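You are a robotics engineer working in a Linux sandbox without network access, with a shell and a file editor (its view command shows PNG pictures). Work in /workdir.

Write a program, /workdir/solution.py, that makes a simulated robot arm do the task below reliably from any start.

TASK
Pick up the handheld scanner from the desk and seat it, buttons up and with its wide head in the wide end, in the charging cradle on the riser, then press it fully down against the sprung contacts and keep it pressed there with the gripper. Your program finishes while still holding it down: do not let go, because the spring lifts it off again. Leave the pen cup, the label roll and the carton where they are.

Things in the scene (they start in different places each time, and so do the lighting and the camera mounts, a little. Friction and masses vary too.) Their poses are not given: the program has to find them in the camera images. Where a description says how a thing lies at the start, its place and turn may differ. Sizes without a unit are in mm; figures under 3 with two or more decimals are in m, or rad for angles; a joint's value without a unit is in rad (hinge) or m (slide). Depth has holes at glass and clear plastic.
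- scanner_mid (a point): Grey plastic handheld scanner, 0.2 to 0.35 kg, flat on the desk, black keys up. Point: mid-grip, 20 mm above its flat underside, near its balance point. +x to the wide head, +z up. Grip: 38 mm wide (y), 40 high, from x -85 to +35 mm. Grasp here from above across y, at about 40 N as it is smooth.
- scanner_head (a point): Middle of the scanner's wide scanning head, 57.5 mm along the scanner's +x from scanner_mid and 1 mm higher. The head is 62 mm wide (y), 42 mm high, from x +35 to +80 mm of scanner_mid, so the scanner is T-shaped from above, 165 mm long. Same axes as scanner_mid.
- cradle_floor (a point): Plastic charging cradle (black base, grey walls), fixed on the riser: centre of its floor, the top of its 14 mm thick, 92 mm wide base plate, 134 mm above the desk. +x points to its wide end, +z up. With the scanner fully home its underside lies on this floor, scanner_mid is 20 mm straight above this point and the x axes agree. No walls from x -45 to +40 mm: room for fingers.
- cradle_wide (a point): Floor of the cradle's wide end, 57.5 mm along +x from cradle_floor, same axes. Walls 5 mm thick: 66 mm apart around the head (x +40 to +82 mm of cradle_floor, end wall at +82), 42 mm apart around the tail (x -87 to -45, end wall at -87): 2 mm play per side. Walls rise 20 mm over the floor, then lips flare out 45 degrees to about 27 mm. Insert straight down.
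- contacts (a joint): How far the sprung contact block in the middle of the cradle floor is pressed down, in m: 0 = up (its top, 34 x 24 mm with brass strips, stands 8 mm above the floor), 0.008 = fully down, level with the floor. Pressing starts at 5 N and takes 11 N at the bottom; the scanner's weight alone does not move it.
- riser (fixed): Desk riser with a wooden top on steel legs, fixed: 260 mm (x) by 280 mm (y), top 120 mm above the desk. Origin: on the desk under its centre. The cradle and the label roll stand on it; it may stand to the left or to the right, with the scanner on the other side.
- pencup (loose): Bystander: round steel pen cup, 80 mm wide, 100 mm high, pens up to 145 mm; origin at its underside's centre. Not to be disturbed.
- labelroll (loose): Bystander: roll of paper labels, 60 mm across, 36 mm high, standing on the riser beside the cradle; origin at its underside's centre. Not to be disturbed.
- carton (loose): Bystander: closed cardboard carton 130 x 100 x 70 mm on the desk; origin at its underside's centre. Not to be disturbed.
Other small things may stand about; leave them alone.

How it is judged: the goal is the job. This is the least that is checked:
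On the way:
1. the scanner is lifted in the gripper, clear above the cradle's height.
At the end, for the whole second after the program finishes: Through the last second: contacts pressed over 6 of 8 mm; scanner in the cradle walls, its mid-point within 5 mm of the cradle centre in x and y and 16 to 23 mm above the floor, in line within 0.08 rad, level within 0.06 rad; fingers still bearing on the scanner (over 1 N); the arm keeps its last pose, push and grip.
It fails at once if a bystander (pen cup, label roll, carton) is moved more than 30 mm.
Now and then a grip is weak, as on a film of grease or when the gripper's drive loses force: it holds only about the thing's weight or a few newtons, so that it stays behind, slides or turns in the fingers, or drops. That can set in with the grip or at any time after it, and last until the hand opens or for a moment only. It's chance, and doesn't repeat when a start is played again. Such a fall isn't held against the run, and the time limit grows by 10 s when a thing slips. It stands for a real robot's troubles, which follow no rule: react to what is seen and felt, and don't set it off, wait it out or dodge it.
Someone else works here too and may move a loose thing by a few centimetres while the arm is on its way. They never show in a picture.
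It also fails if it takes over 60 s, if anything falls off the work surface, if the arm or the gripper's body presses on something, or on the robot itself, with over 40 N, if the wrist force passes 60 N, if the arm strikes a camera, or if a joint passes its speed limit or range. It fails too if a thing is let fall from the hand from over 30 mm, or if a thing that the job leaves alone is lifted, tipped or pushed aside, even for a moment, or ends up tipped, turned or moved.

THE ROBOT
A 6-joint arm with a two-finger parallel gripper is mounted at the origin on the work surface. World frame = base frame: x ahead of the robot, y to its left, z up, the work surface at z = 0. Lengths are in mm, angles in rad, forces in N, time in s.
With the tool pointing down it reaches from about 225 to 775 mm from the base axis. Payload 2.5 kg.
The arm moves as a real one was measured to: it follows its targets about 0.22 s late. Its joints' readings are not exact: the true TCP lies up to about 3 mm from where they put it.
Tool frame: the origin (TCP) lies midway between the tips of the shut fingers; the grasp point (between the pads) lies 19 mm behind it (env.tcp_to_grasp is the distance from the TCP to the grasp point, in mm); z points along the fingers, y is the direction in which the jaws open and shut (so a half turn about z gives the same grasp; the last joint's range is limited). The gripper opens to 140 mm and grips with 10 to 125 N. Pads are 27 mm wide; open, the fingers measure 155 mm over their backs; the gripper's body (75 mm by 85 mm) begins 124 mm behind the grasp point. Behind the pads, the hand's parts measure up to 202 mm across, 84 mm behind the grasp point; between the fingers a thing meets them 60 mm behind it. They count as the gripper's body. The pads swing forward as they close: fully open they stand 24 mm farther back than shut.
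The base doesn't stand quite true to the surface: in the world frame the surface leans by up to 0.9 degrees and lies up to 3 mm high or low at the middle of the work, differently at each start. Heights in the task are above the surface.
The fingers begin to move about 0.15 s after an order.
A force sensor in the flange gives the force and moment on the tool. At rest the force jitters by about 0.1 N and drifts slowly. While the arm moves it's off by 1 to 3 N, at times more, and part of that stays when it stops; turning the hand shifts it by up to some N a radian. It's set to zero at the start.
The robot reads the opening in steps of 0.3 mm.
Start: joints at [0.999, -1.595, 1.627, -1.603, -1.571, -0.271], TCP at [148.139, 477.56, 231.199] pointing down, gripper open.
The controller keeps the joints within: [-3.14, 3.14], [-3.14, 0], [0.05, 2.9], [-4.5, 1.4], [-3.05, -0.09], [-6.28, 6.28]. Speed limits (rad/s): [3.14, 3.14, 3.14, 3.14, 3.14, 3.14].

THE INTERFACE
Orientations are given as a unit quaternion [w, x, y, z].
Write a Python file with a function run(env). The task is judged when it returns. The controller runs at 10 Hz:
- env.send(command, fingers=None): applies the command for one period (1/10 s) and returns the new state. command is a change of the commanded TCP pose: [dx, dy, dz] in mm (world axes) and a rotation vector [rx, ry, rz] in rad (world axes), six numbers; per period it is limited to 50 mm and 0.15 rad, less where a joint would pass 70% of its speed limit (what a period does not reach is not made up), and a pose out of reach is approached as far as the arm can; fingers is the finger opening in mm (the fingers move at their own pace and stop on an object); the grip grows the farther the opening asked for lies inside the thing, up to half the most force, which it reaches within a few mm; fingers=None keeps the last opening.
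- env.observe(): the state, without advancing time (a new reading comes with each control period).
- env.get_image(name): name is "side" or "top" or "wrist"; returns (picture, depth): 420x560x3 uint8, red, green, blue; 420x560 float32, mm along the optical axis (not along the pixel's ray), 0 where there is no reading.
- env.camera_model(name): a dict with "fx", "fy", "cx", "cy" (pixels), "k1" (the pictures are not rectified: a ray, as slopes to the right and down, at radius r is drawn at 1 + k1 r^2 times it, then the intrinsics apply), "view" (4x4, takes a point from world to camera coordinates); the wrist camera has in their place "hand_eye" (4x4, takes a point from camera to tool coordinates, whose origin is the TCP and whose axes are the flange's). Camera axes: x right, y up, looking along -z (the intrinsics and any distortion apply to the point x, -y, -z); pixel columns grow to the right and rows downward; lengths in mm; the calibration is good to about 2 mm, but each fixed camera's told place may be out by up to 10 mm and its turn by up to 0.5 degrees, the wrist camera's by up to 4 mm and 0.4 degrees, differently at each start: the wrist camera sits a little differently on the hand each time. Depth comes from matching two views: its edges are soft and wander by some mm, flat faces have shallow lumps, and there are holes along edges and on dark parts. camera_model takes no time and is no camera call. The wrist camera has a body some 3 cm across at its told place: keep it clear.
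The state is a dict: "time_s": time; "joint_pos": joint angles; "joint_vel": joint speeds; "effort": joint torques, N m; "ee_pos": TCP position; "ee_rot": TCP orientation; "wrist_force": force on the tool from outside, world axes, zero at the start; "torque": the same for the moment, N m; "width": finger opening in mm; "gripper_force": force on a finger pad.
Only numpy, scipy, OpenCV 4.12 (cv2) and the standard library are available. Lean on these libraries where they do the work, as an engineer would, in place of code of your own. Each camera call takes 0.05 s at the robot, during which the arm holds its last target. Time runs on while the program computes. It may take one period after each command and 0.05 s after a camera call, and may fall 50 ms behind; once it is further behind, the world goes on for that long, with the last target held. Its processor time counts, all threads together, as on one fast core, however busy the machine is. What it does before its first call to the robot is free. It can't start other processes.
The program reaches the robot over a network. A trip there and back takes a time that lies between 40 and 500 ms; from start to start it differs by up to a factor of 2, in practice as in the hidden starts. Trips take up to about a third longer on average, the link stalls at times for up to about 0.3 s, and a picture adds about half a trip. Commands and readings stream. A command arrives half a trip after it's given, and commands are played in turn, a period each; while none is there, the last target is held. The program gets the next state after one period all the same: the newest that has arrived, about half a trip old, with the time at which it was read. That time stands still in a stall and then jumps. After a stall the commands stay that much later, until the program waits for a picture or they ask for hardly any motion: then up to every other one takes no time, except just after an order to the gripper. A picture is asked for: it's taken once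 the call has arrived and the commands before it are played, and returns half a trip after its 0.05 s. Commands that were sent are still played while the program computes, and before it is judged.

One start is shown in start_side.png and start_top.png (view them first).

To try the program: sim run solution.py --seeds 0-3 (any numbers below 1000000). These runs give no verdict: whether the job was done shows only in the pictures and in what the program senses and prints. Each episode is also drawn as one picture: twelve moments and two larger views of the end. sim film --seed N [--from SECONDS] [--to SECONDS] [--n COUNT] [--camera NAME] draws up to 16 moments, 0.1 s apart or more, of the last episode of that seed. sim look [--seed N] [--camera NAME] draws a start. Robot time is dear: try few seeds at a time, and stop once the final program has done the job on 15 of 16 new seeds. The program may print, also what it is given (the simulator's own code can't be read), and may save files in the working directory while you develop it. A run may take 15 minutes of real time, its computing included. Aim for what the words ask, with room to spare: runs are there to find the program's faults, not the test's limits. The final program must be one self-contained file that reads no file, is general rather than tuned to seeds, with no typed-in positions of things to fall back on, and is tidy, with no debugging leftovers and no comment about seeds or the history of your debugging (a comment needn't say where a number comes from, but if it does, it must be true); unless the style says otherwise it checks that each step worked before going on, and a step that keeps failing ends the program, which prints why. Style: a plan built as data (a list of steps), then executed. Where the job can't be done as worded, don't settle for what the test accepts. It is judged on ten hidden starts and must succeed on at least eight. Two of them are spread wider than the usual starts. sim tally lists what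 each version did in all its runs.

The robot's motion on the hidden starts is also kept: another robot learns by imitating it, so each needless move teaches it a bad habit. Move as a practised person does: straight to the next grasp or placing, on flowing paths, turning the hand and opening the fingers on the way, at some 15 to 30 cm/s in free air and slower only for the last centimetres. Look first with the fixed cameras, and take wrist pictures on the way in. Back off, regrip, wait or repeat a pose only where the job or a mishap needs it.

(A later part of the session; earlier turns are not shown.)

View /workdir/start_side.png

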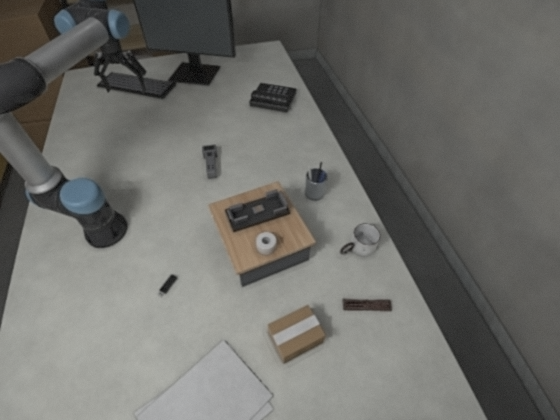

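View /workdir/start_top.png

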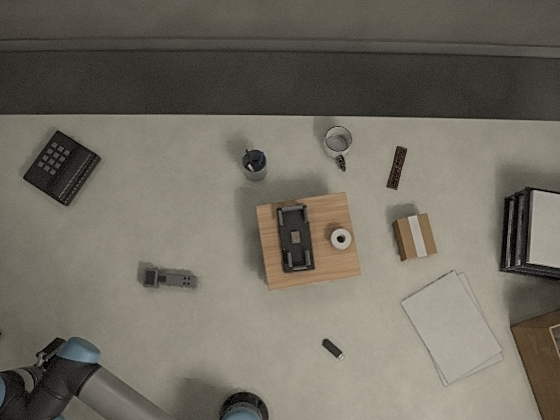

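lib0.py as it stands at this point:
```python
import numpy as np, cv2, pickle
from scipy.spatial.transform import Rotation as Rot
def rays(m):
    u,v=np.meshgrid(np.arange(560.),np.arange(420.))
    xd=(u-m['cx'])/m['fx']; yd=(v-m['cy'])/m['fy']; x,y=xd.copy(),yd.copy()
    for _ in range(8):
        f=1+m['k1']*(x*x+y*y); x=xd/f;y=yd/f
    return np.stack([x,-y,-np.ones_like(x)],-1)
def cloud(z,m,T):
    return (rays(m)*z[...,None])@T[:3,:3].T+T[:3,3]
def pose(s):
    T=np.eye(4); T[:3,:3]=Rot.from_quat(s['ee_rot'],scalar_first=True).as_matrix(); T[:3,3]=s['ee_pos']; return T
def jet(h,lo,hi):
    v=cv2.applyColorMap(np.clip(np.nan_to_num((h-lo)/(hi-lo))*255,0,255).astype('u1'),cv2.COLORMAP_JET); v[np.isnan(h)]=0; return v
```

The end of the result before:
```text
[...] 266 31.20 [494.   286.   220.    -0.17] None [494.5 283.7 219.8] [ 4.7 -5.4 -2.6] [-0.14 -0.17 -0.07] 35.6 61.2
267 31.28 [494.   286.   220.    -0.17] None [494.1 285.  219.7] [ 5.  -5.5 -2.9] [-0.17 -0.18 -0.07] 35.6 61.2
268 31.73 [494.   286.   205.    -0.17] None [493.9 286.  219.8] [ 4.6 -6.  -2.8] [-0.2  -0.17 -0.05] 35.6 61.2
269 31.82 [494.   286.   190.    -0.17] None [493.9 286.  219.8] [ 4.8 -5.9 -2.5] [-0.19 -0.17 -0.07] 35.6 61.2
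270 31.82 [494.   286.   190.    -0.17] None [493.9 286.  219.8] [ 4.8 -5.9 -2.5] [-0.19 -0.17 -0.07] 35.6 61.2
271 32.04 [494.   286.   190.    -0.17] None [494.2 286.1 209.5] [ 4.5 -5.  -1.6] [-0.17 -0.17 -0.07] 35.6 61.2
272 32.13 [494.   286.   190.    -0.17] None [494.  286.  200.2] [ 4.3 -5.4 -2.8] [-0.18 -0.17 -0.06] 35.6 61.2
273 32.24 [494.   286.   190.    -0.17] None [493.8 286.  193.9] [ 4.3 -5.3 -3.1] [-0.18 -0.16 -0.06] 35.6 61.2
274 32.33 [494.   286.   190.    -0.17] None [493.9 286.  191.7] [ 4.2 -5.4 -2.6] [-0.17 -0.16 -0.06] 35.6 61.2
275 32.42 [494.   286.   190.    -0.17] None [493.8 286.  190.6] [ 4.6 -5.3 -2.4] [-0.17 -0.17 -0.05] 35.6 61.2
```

```bash
cd /workdir; cat > v4.py <<'E'
from lib0 import *
np.set_printoptions(suppress=True,linewidth=220,precision=1)
log,pics=pickle.load(open('data/q0.pkl','rb'))
D={p['tag']:p for p in pics}
def get(t):
    p=D[t]; P=cloud(p['z'],p['m'],pose(p['s'])@p['m']['hand_eye']); P[p['z']==0]=np.nan; return p,P
p,P=get('cr_empty')
Q=P[(abs(P[...,2]-124)<6)]
for t in (3,2,1.5):
    A=np.c_[Q[:,:2],np.ones(len(Q))]; co=np.linalg.lstsq(A,Q[:,2],rcond=None)[0]; r=Q[:,2]-A@co; Q=Q[abs(r)<t]
print(co*[1000,1000,1],r.std())
h=P[...,2]-P[...,:2]@co[:2]-co[2]-14
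a=-0.175-0.028; c=np.array([490,281.])
x=(P[...,:2]-c)@[np.cos(a),np.sin(a)]; y=(P[...,:2]-c)@[-np.sin(a),np.cos(a)]
im=np.zeros((900,1300,3),'u1'); ok=(h<45)&(abs(x)<120)&(abs(y)<70)
col=jet(h,-16,32)
for xx,yy,cc in zip(x[ok],y[ok],col[ok]): cv2.circle(im,(int(650+xx*5),int(330-yy*5)),2,cc.tolist(),-1)
for g in range(-120,121,10): cv2.line(im,(650+g*5,0),(650+g*5,660),(90,90,90) if g%50 else (255,255,255),1)
for g in range(-60,61,10): cv2.line(im,(0,330+g*5),(1300,330+g*5),(90,90,90) if g%50 else (255,255,255),1)
k=ok&(abs(y)<8)
for xx,hh in zip(x[k],h[k]): cv2.circle(im,(int(650+xx*5),int(820-hh*5)),1,(255,255,255),-1)
cv2.imwrite('m.png',im)
im=np.zeros((600,1300,3),'u1')
for j,x0 in enumerate((60,-65)):
  k=ok&(abs(x-x0)<10)
  for g in range(-60,61,10): cv2.line(im,(650+g*8,0),(650+g*8,600),(90,90,90),1)
  for xx,hh in zip(y[k],h[k]): cv2.circle(im,(int(650+xx*8),int(200+300*j-hh*6)),1,(255,255,255),-1)
big=cv2.resize((255*(p['c'][80:370,200:370,::-1]/255)**.6).astype('u1'),None,fx=4,fy=4,interpolation=cv2.INTER_CUBIC)
cv2.imwrite('m2.png',im); cv2.imwrite('m3.png',big)
for t in ('sc_130b','gripped','lifted','cr_low'):
    p,P=get(t); r=135 if t=='sc_130b' else 150
    print(t); 
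    for cs in ((226,242),(312,328)) if t=='sc_130b' else ((203,219),(340,356)):
        print(P[r,cs[0]:cs[1],2]); print(p['c'][r,cs[0]:cs[1],1])
    print('far',P[94:112,280,2]); print(p['c'][94:112,280,1])
E
python3 v4.py
```

View /workdir/m.png

View /workdir/m2.png

View /workdir/m3.png

```text
[  1.9  15.4 121.4] 0.7308265858451272
sc_130b
[ 2.8  5.3  2.9  2.5  6.3 17.7 36.6 41.6 43.5 44.7 45.4 44.7 45.7 45.2 44.9 45. ]
[133 126 137 135 137 120  96  94  87  92  96 101  95  94  86  90]
[45.8 44.5 43.9 43.4 43.2 43.  38.2 26.1 11.1  3.   1.3  3.5  3.9  2.   4.2  3.1]
[74 79 69 63 47 55 70 74 85 80 82 79 81 83 72 84]
far [ 4.2  2.8  3.   3.8  3.   2.1  3.6  2.7  2.3  3.5  nan 33.3 39.5 42.9 43.7 44.2 44.2 44.9]
[88 85 76 80 81 77 75 73 69 70 99 90 65 71 62 71 85 88]
gripped
[ 3.4  4.8  3.9  4.7  3.9  5.7 18.2 34.8 42.2 43.6 44.1 43.9 45.  43.9 44.6 44.6]
[165 160 169 171 171 162 157 133 108 109 105 104 107 112 119 125]
[44.5 44.  44.  44.1 43.2 43.5 41.9 40.  28.5 11.6  4.6  2.9  3.   2.7  2.1  2.2]
[ 69  69  70  65  62  66  77  96 111  99  96 100  96 104 100 106]
far [ 2.8  4.2  3.3  3.8  3.5  3.6  nan  nan 40.5 41.3 41.7 42.1 43.3 43.5 44.  42.5 43.7 45.1]
[ 98  96  94  93  94  91 123 127 107  82  75  81  73  67  73  80  96 105]
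lifted
[  3.5   3.9   3.3   5.4   5.8   nan   nan   nan 244.7 249.2 249.9 249.6 250.3 250.3 250.4 251. ]
[175 176 179 178 182 181 175 134 109 108 110 105 111 116 118 125]
[250.6 248.5 249.4 248.9 248.4 249.3 247.9 244.2 222.6   nan  45.6   5.1   1.    1.4   2.2   2.4]
[ 77  74  64  63  55  58  77  86 141 180 176 177 169 169 167 170]
far [  2.    4.2   3.4   3.4   2.4   4.7   nan   nan 239.8 246.2 247.5 248.6 247.5 248.8 248.7 249.8 250.  250.5]
[169 169 170 173 174 167 152 149 101  61  64  79  64  59  67  77  97  98]
cr_low
[127.7 128.5 127.2 127.3 129.  141.9 175.6 207.4 218.  218.7 220.5 221.2 220.1 219.7 220.7 220.6]
[170 178 176 179 181 170 145 150 127 129 119 119 132 137 136 151]
[221.2 220.2 219.7 220.8 219.3 219.1 218.7 214.5 201.8 176.7 163.8 164.3 164.5 165.1 164.4 165.1]
[ 75  77  71  65  71  67  90 102 107  48  44  48  51  61  65  66]
far [146.7 159.2 164.9 165.5 166.1 167.1   nan   nan 216.6 217.  219.1 220.6 218.7 218.9 220.1 219.6 220.5 219.6]
[ 51  64  62  58  61  84 139 128  95  77  79  92  75  67  79  86 101 103]
```

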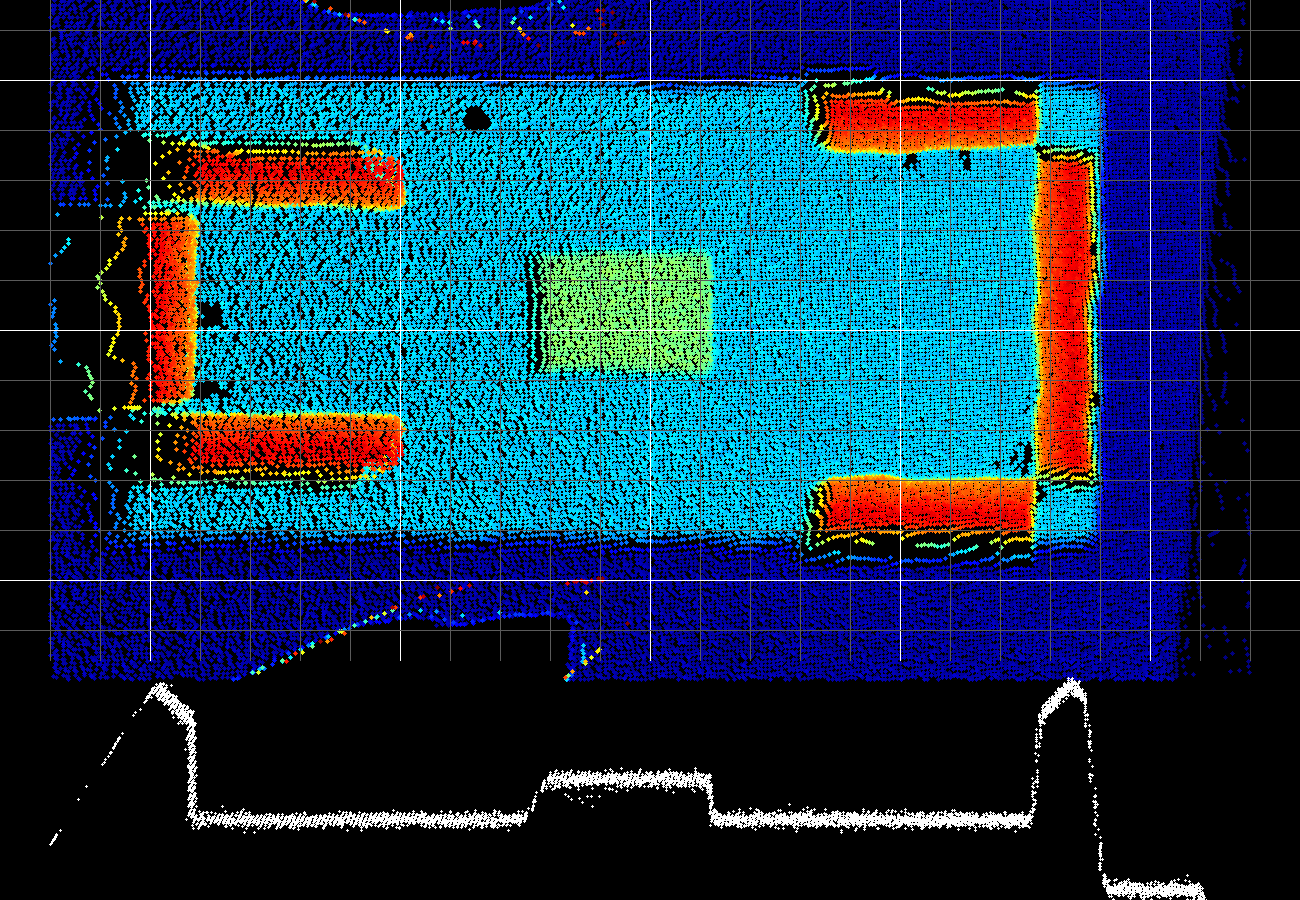

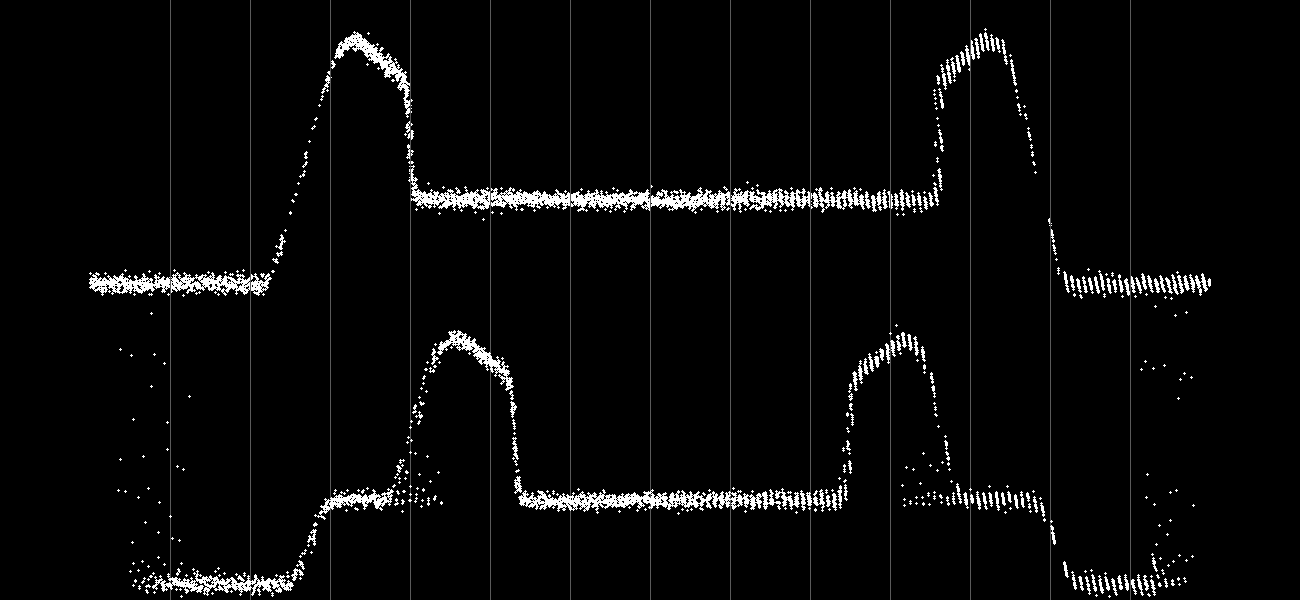

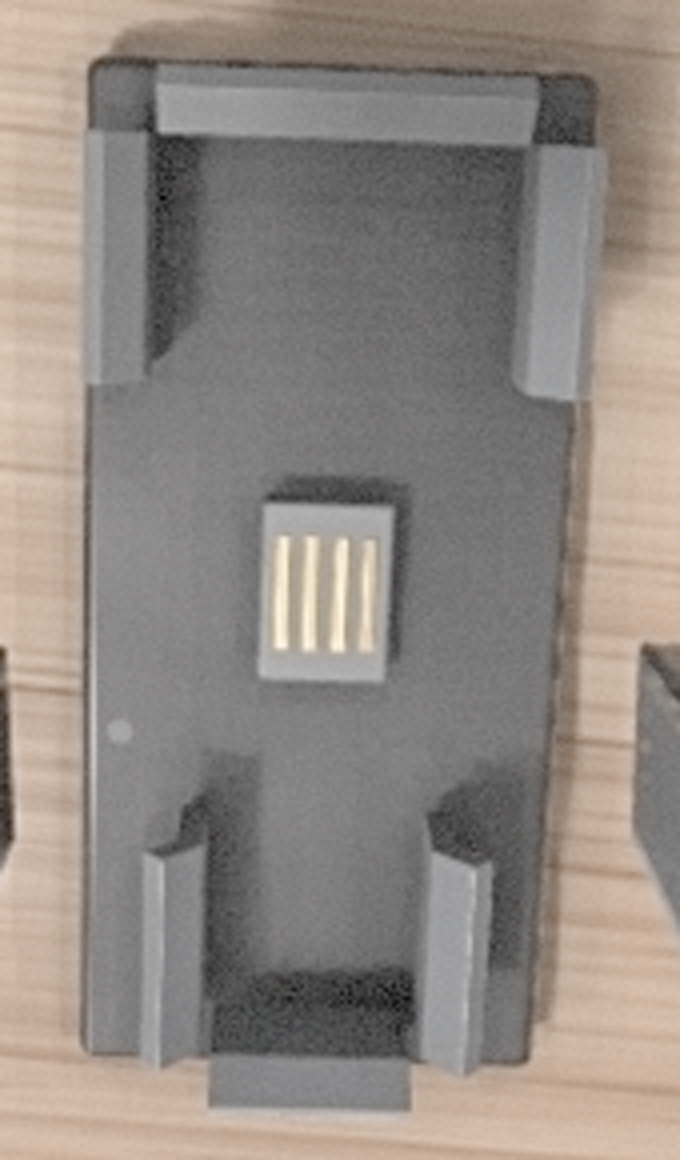

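```bash
cd /workdir; cat > percept.py <<'E'
"""Seat the handheld scanner in its charging cradle and hold it down on the contacts.

Lengths are in mm, angles in rad, forces in N. A pose is a 4x4 matrix. The scanner's
frame lies on its underside below scanner_mid and the cradle's frame is cradle_floor,
so the two frames coincide when the scanner is home.
"""
from collections import deque, namedtuple

import cv2
import numpy as np
from scipy.interpolate import CubicHermiteSpline
from scipy.optimize import least_squares
from scipy.spatial.transform import Rotation

cv2.setNumThreads(1)

# The things
SCANNER_TOP = 40.0
SCANNER_WIDTH = 38.0
RISER_TOP = 120.0
PLATE = 14.0
LIP_TOP = 27.0
CONTACT_TRAVEL = 8.0


# ---------------------------------------------------------------- geometry

def make_pose(position=(0, 0, 0), rotvec=(0, 0, 0)):
    pose = np.eye(4)
    pose[:3, :3] = Rotation.from_rotvec(rotvec).as_matrix()
    pose[:3, 3] = position
    return pose


def pose_on_plane(origin, normal, yaw):
    """The pose at origin whose z is normal and whose x heads along yaw."""
    y = np.cross(normal, [np.cos(yaw), np.sin(yaw), 0.0])
    y /= np.linalg.norm(y)
    pose = make_pose(origin)
    pose[:3, :3] = np.column_stack([np.cross(y, normal), y, normal])
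    return pose


def transform(pose, points):
    return points @ pose[:3, :3].T + pose[:3, 3]


def yaw_of(pose):
    return np.arctan2(pose[1, 0], pose[0, 0])


def tilt_of(pose):
    return np.arccos(min(abs(pose[2, 2]), 1.0))


def wrap(angle):
    return (angle + np.pi) % (2 * np.pi) - np.pi


def fit_plane(points, bands):
    """Coefficients of z = a x + b y + c, dropping outliers band by band."""
    basis = np.column_stack([points[:, :2], np.ones(len(points))])
    keep = np.ones(len(points), bool)
    for band in (*bands, None):
        plane = np.linalg.lstsq(basis[keep], points[keep, 2], rcond=None)[0]
        if band:
            keep = np.abs(points[:, 2] - basis @ plane) < band
    return plane


def plane_height(plane, xy):
    return xy[..., :2] @ plane[:2] + plane[2]


def plane_normal(plane):
    normal = np.array([-plane[0], -plane[1], 1.0])
    return normal / np.linalg.norm(normal)


# ---------------------------------------------------------------- perception

View = namedtuple("View", "points valid eye")
Fit = namedtuple("Fit", "misfit pose")


def inside(x, y, x0, x1, half_width):
    """Distance to the rim of a rectangle that straddles the x axis; negative outside."""
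    return np.minimum(np.minimum(x - x0, x1 - x), half_width - np.abs(y))


def scanner_height(x, y):
    height = np.zeros_like(x)
    for x0, x1, half_width, top in ((-85, 38, 19, 40), (35, 80, 31, 42)):
        rim = inside(x, y, x0, x1, half_width)
        rounded = top - 4 + np.sqrt(16 - np.clip(4 - rim, 0, 4) ** 2)
        height = np.maximum(height, np.where(rim > 0, rounded, 0))
    return height


def cradle_height(x, y):
    height = np.where(inside(x, y, -100, 95, 46) > 0, 0.0, -PLATE)
    height[inside(x, y, -17, 17, 12) > 0] = CONTACT_TRAVEL
    walls = ((np.abs(y) - 33, (x > 40) & (x < 82)), (x - 82, np.abs(y) < 33),
             (np.abs(y) - 21, (x > -87) & (x < -45)), (-87 - x, np.abs(y) < 21))
    for outward, span in walls:
        lip = span & (outward > 0) & (outward < 10)
        height[lip] = LIP_TOP - np.abs(outward[lip] - 7)
    return height


class Shape:
    """A thing's relief, cut into blurred horizontal slices that depth rays are cast through."""

    CELL = 0.5
    HALF = np.array([140.0, 90.0])
    BLURS = (5.0, 2.0, 0.8)

    def __init__(self, height, levels, window):
        x, y = np.meshgrid(*(np.arange(-h, h, self.CELL) + self.CELL / 2 for h in self.HALF))
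        relief = height(x, y)
        self.levels = np.array(levels, float)
        self.middles = (self.levels[1:] + self.levels[:-1]) / 2
        self.window = window
        self.slices = {
            blur: [cv2.GaussianBlur((relief > z).astype(np.float32), (0, 0), blur / self.CELL)
                   for z in self.middles]
            for blur in self.BLURS}

    def residuals(self, pose, points, eye, blur):
        """Measured minus predicted height along each point's ray."""
        to_local = np.linalg.inv(pose)
        points, eye = transform(to_local, points), transform(to_local, eye)
        slope = ((points[:, :2] - eye[:2]) / (points[:, 2:] - eye[2]) / self.CELL).astype(np.float32)
        start = ((eye[:2] + self.HALF) / self.CELL - 0.5).astype(np.float32)
        blocked = np.zeros(len(points), np.float32)
        predicted = np.full(len(points), self.levels[0])
        for k in reversed(range(len(self.middles))):
            cells = start + slope * np.float32(self.middles[k] - eye[2])
            hit = cv2.remap(self.slices[blur][k], cells[None], None, cv2.INTER_LINEAR)[0]
            blocked = np.maximum(blocked, hit)
            predicted += blocked * (self.levels[k + 1] - self.levels[k])
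        return np.maximum(points[:, 2], self.levels[0]) - predicted

    def points_near(self, view, pose, margin, count):
        """Points whose rays pass the thing at pose, without those on whatever hides it."""
        to_local = np.linalg.inv(pose)
        rows, cols = view.valid.shape
        step = 2 if margin > 10 else 1
        local = transform(to_local, view.points[::step, ::step])
        valid = view.valid[::step, ::step]
        eye = transform(to_local, view.eye)
        hidden = cv2.dilate((valid & (local[..., 2] > self.levels[-1] + 7)).astype(np.uint8),
                            np.ones((8 // step + 1,) * 2, np.uint8))
        usable = valid & (hidden == 0)
        rays = local[usable] - eye
        crossing = eye + rays * ((self.middles.mean() - eye[2]) / rays[:, 2:])
        near = inside(crossing[:, 0], crossing[:, 1], *self.window) > -margin
        points = view.points[::step, ::step][usable][near]
        return points[np.random.default_rng(0).permutation(len(points))[:count]]

    def fit(self, view, guess, blurs=BLURS):
        """Slide and turn guess in its own plane until the shape explains the depth picture."""
        def moved(p):
            return guess @ make_pose((p[0], p[1], 0), (0, 0, p[2] / 60))

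        def residuals(p):
            return self.residuals(moved(p), points, view.eye, blur)

        def jacobian(p):
            here = residuals(p)
            return np.column_stack([(residuals(p + d) - here) / 0.2 for d in 0.2 * np.eye(3)])

        p = np.zeros(3)
        for blur in blurs:
            points = self.points_near(view, moved(p), 6 + 4 * blur, int(6000 / blur))
            if len(points) < 200:
                return Fit(np.inf, guess)
            p = least_squares(residuals, p, jacobian, loss="soft_l1", f_scale=2 + blur,
                              ftol=1e-3, max_nfev=10).x
        return Fit(np.abs(residuals(p)).mean(), moved(p))


SCANNER = Shape(scanner_height, (10, 18, 26, 32, 36, 38, 40, 42), (-85, 80, 31))
CRADLE = Shape(cradle_height, (-14, -7, 0, 4, 8, 14, 20, 22, 24, 26), (-100, 95, 46))
E
cat > t1.py <<'E'
from percept import *
import lib0, pickle, time
np.set_printoptions(suppress=True,linewidth=220,precision=2)
log,pics=pickle.load(open('data/q0.pkl','rb'))
def view(p):
    T=lib0.pose(p['s'])@p['m']['hand_eye'] if 'hand_eye' in p['m'] else np.linalg.inv(p['m']['view'])
    return View(lib0.cloud(p['z'],p['m'],T),p['z']>0,T[:3,3])
for p in pics:
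    v=view(p); P=v.points[v.valid]; t=p['tag']
    if t[:2]=='cr' or t=='top':
        Q=P[(abs(P[:,2]-125)<8)&(np.hypot(P[:,0]-490,P[:,1]-280)<200)][::10]; pl=fit_plane(Q,(4,2,1.5))
        for dx,dy in ((0,0),(15,10),(-15,-12),(-10,18)):
            xy=np.array([486.+dx,285+dy]); g=pose_on_plane([*xy,plane_height(pl,xy)+14],plane_normal(pl),-.19)
            t0=time.time(); f=CRADLE.fit(v,g); print(t,'cradle %.2f'%f.misfit,f.pose[:3,3],'%.4f'%yaw_of(f.pose),'%.0fms'%(1e3*(time.time()-t0)),pl[:2]*1e3)
    if t[:2]=='sc' or t=='top':
        Q=P[(abs(P[:,2])<30)&(np.hypot(P[:,0]-590,P[:,1]+120)<200)][::10]; pl=fit_plane(Q,(8,4,2))
        xy=np.array([600.,-120]); g=pose_on_plane([*xy,plane_height(pl,xy)],plane_normal(pl),-.26)
        t0=time.time(); f=SCANNER.fit(v,g); print(t,'scanner %.2f'%f.misfit,f.pose[:3,3],'%.4f'%yaw_of(f.pose),'%.0fms'%(1e3*(time.time()-t0)),pl[:2]*1e3, p['s']['ee_pos'],p['s']['time_s'])
    elif t!='cr_empty':
        H=lib0.pose(p['s']); g=H@make_pose((0,0,10),(np.pi,0,0))
        L=transform(np.linalg.inv(g),P); k=(inside(L[:,0],L[:,1],-75,-5,5)>0)|(inside(L[:,0],L[:,1],43,72,24)>0); k&=abs(L[:,2]-41)<10
        L=L[k]; L[:,2]-=np.where(L[:,0]>35,42,40); pl=fit_plane(L,(3,2)); g=g@pose_on_plane([0,0,pl[2]],plane_normal(pl),0)
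        t0=time.time(); f=SCANNER.fit(v,g,(2.,.8)); R=np.linalg.inv(H)@f.pose; print(t,'   inhand %.2f'%f.misfit,R[:3,3],'%.4f'%yaw_of(R),'%.0fms'%(1e3*(time.time()-t0)),pl[:2]*1e3)
E
OMP_NUM_THREADS=1 python3 t1.py
```

```text
top cradle 3.80 [494.42 285.36 143.28] -0.2198 188ms [ 1.74 10.68]
top cradle 3.80 [494.41 285.37 143.28] -0.2197 150ms [ 1.74 10.68]
top cradle 3.80 [494.42 285.38 143.28] -0.2197 179ms [ 1.74 10.68]
top cradle 3.80 [494.41 285.37 143.28] -0.2196 173ms [ 1.74 10.68]
top scanner 2.31 [ 601.74 -124.26    5.62] -0.2175 116ms [0.15 9.87] [148.15 477.56 231.21] 0.2167
cr_empty cradle 1.02 [485.89 285.62 140.71] -0.2104 215ms [ 1.72 15.48]
cr_empty cradle 1.04 [485.89 285.6  140.71] -0.2098 207ms [ 1.72 15.48]
cr_empty cradle 1.06 [485.9  285.58 140.71] -0.2111 204ms [ 1.72 15.48]
cr_empty cradle 1.07 [485.92 285.55 140.71] -0.2107 243ms [ 1.72 15.48]
sc_moving scanner 1.03 [ 598.   -121.91  -12.67] -0.2357 174ms [ 2.4  13.26] [ 602.07 -122.03  140.73] 7.9917
sc_130 scanner 0.97 [ 597.87 -122.09    3.13] -0.2359 194ms [ 2.99 13.  ] [ 601.97 -121.97  130.  ] 9.1083
sc_lat_moving scanner 0.98 [ 590.39 -129.56    2.97] -0.2317 198ms [ 2.89 13.01] [ 602.82 -116.86  130.05] 11.2917
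sc_130b scanner 0.98 [ 597.83 -122.02    3.17] -0.2349 186ms [ 3.03 12.89] [ 596.75 -122.71  130.01] 12.4
sc_70 scanner 1.03 [ 597.53 -122.2     3.15] -0.2338 215ms [ 3.05 12.94] [ 596.75 -122.73   73.45] 13.7083
gripped    inhand 1.49 [ 0.35  0.77 10.11] -0.0191 122ms [ 6.52 11.8 ]
lifted    inhand 1.39 [ 0.23  0.88 10.16] -0.0168 114ms [7.33 9.9 ]
cr_100 cradle 0.93 [485.21 285.88 141.33] -0.2088 177ms [ 2.28 14.89]
cr_100 cradle 0.95 [485.18 285.88 141.33] -0.2097 198ms [ 2.28 14.89]
cr_100 cradle 0.95 [485.2  285.87 141.33] -0.2099 197ms [ 2.28 14.89]
cr_100 cradle 0.95 [485.23 285.87 141.33] -0.2095 201ms [ 2.28 14.89]
cr_100    inhand 1.44 [ 0.36  0.96 10.15] -0.0156 124ms [ 7.53 10.73]
cr_50 cradle 0.89 [485.86 285.68 141.02] -0.2058 165ms [ 2.27 14.83]
cr_50 cradle 0.88 [485.84 285.7  141.02] -0.2064 181ms [ 2.27 14.83]
cr_50 cradle 0.88 [485.89 285.69 141.02] -0.2061 174ms [ 2.27 14.83]
cr_50 cradle 0.87 [485.84 285.69 141.02] -0.2060 203ms [ 2.27 14.83]
cr_50    inhand 1.48 [ 0.41  0.85 10.14] -0.0155 124ms [7.42 9.98]
cr_0 cradle 0.70 [486.1  285.47 140.73] -0.2196 189ms [ 2.42 15.22]
cr_0 cradle 0.72 [486.11 285.47 140.73] -0.2197 190ms [ 2.42 15.22]
cr_0 cradle 0.71 [486.12 285.47 140.73] -0.2197 181ms [ 2.42 15.22]
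cr_0 cradle 0.72 [486.12 285.47 140.73] -0.2197 215ms [ 2.42 15.22]
cr_0    inhand 1.42 [ 0.33  0.94 10.16] -0.0175 118ms [7.24 8.84]
cr_low cradle 1.01 [485.95 284.6  140.74] -0.2128 210ms [ 2.26 15.27]
cr_low cradle 1.03 [485.92 284.58 140.74] -0.2123 197ms [ 2.26 15.27]
cr_low cradle 1.03 [485.93 284.6  140.74] -0.2123 199ms [ 2.26 15.27]
cr_low cradle 1.02 [485.94 284.58 140.74] -0.2120 213ms [ 2.26 15.27]
cr_low    inhand 1.47 [ 0.48  0.9  10.14] -0.0155 130ms [7.53 9.85]
```

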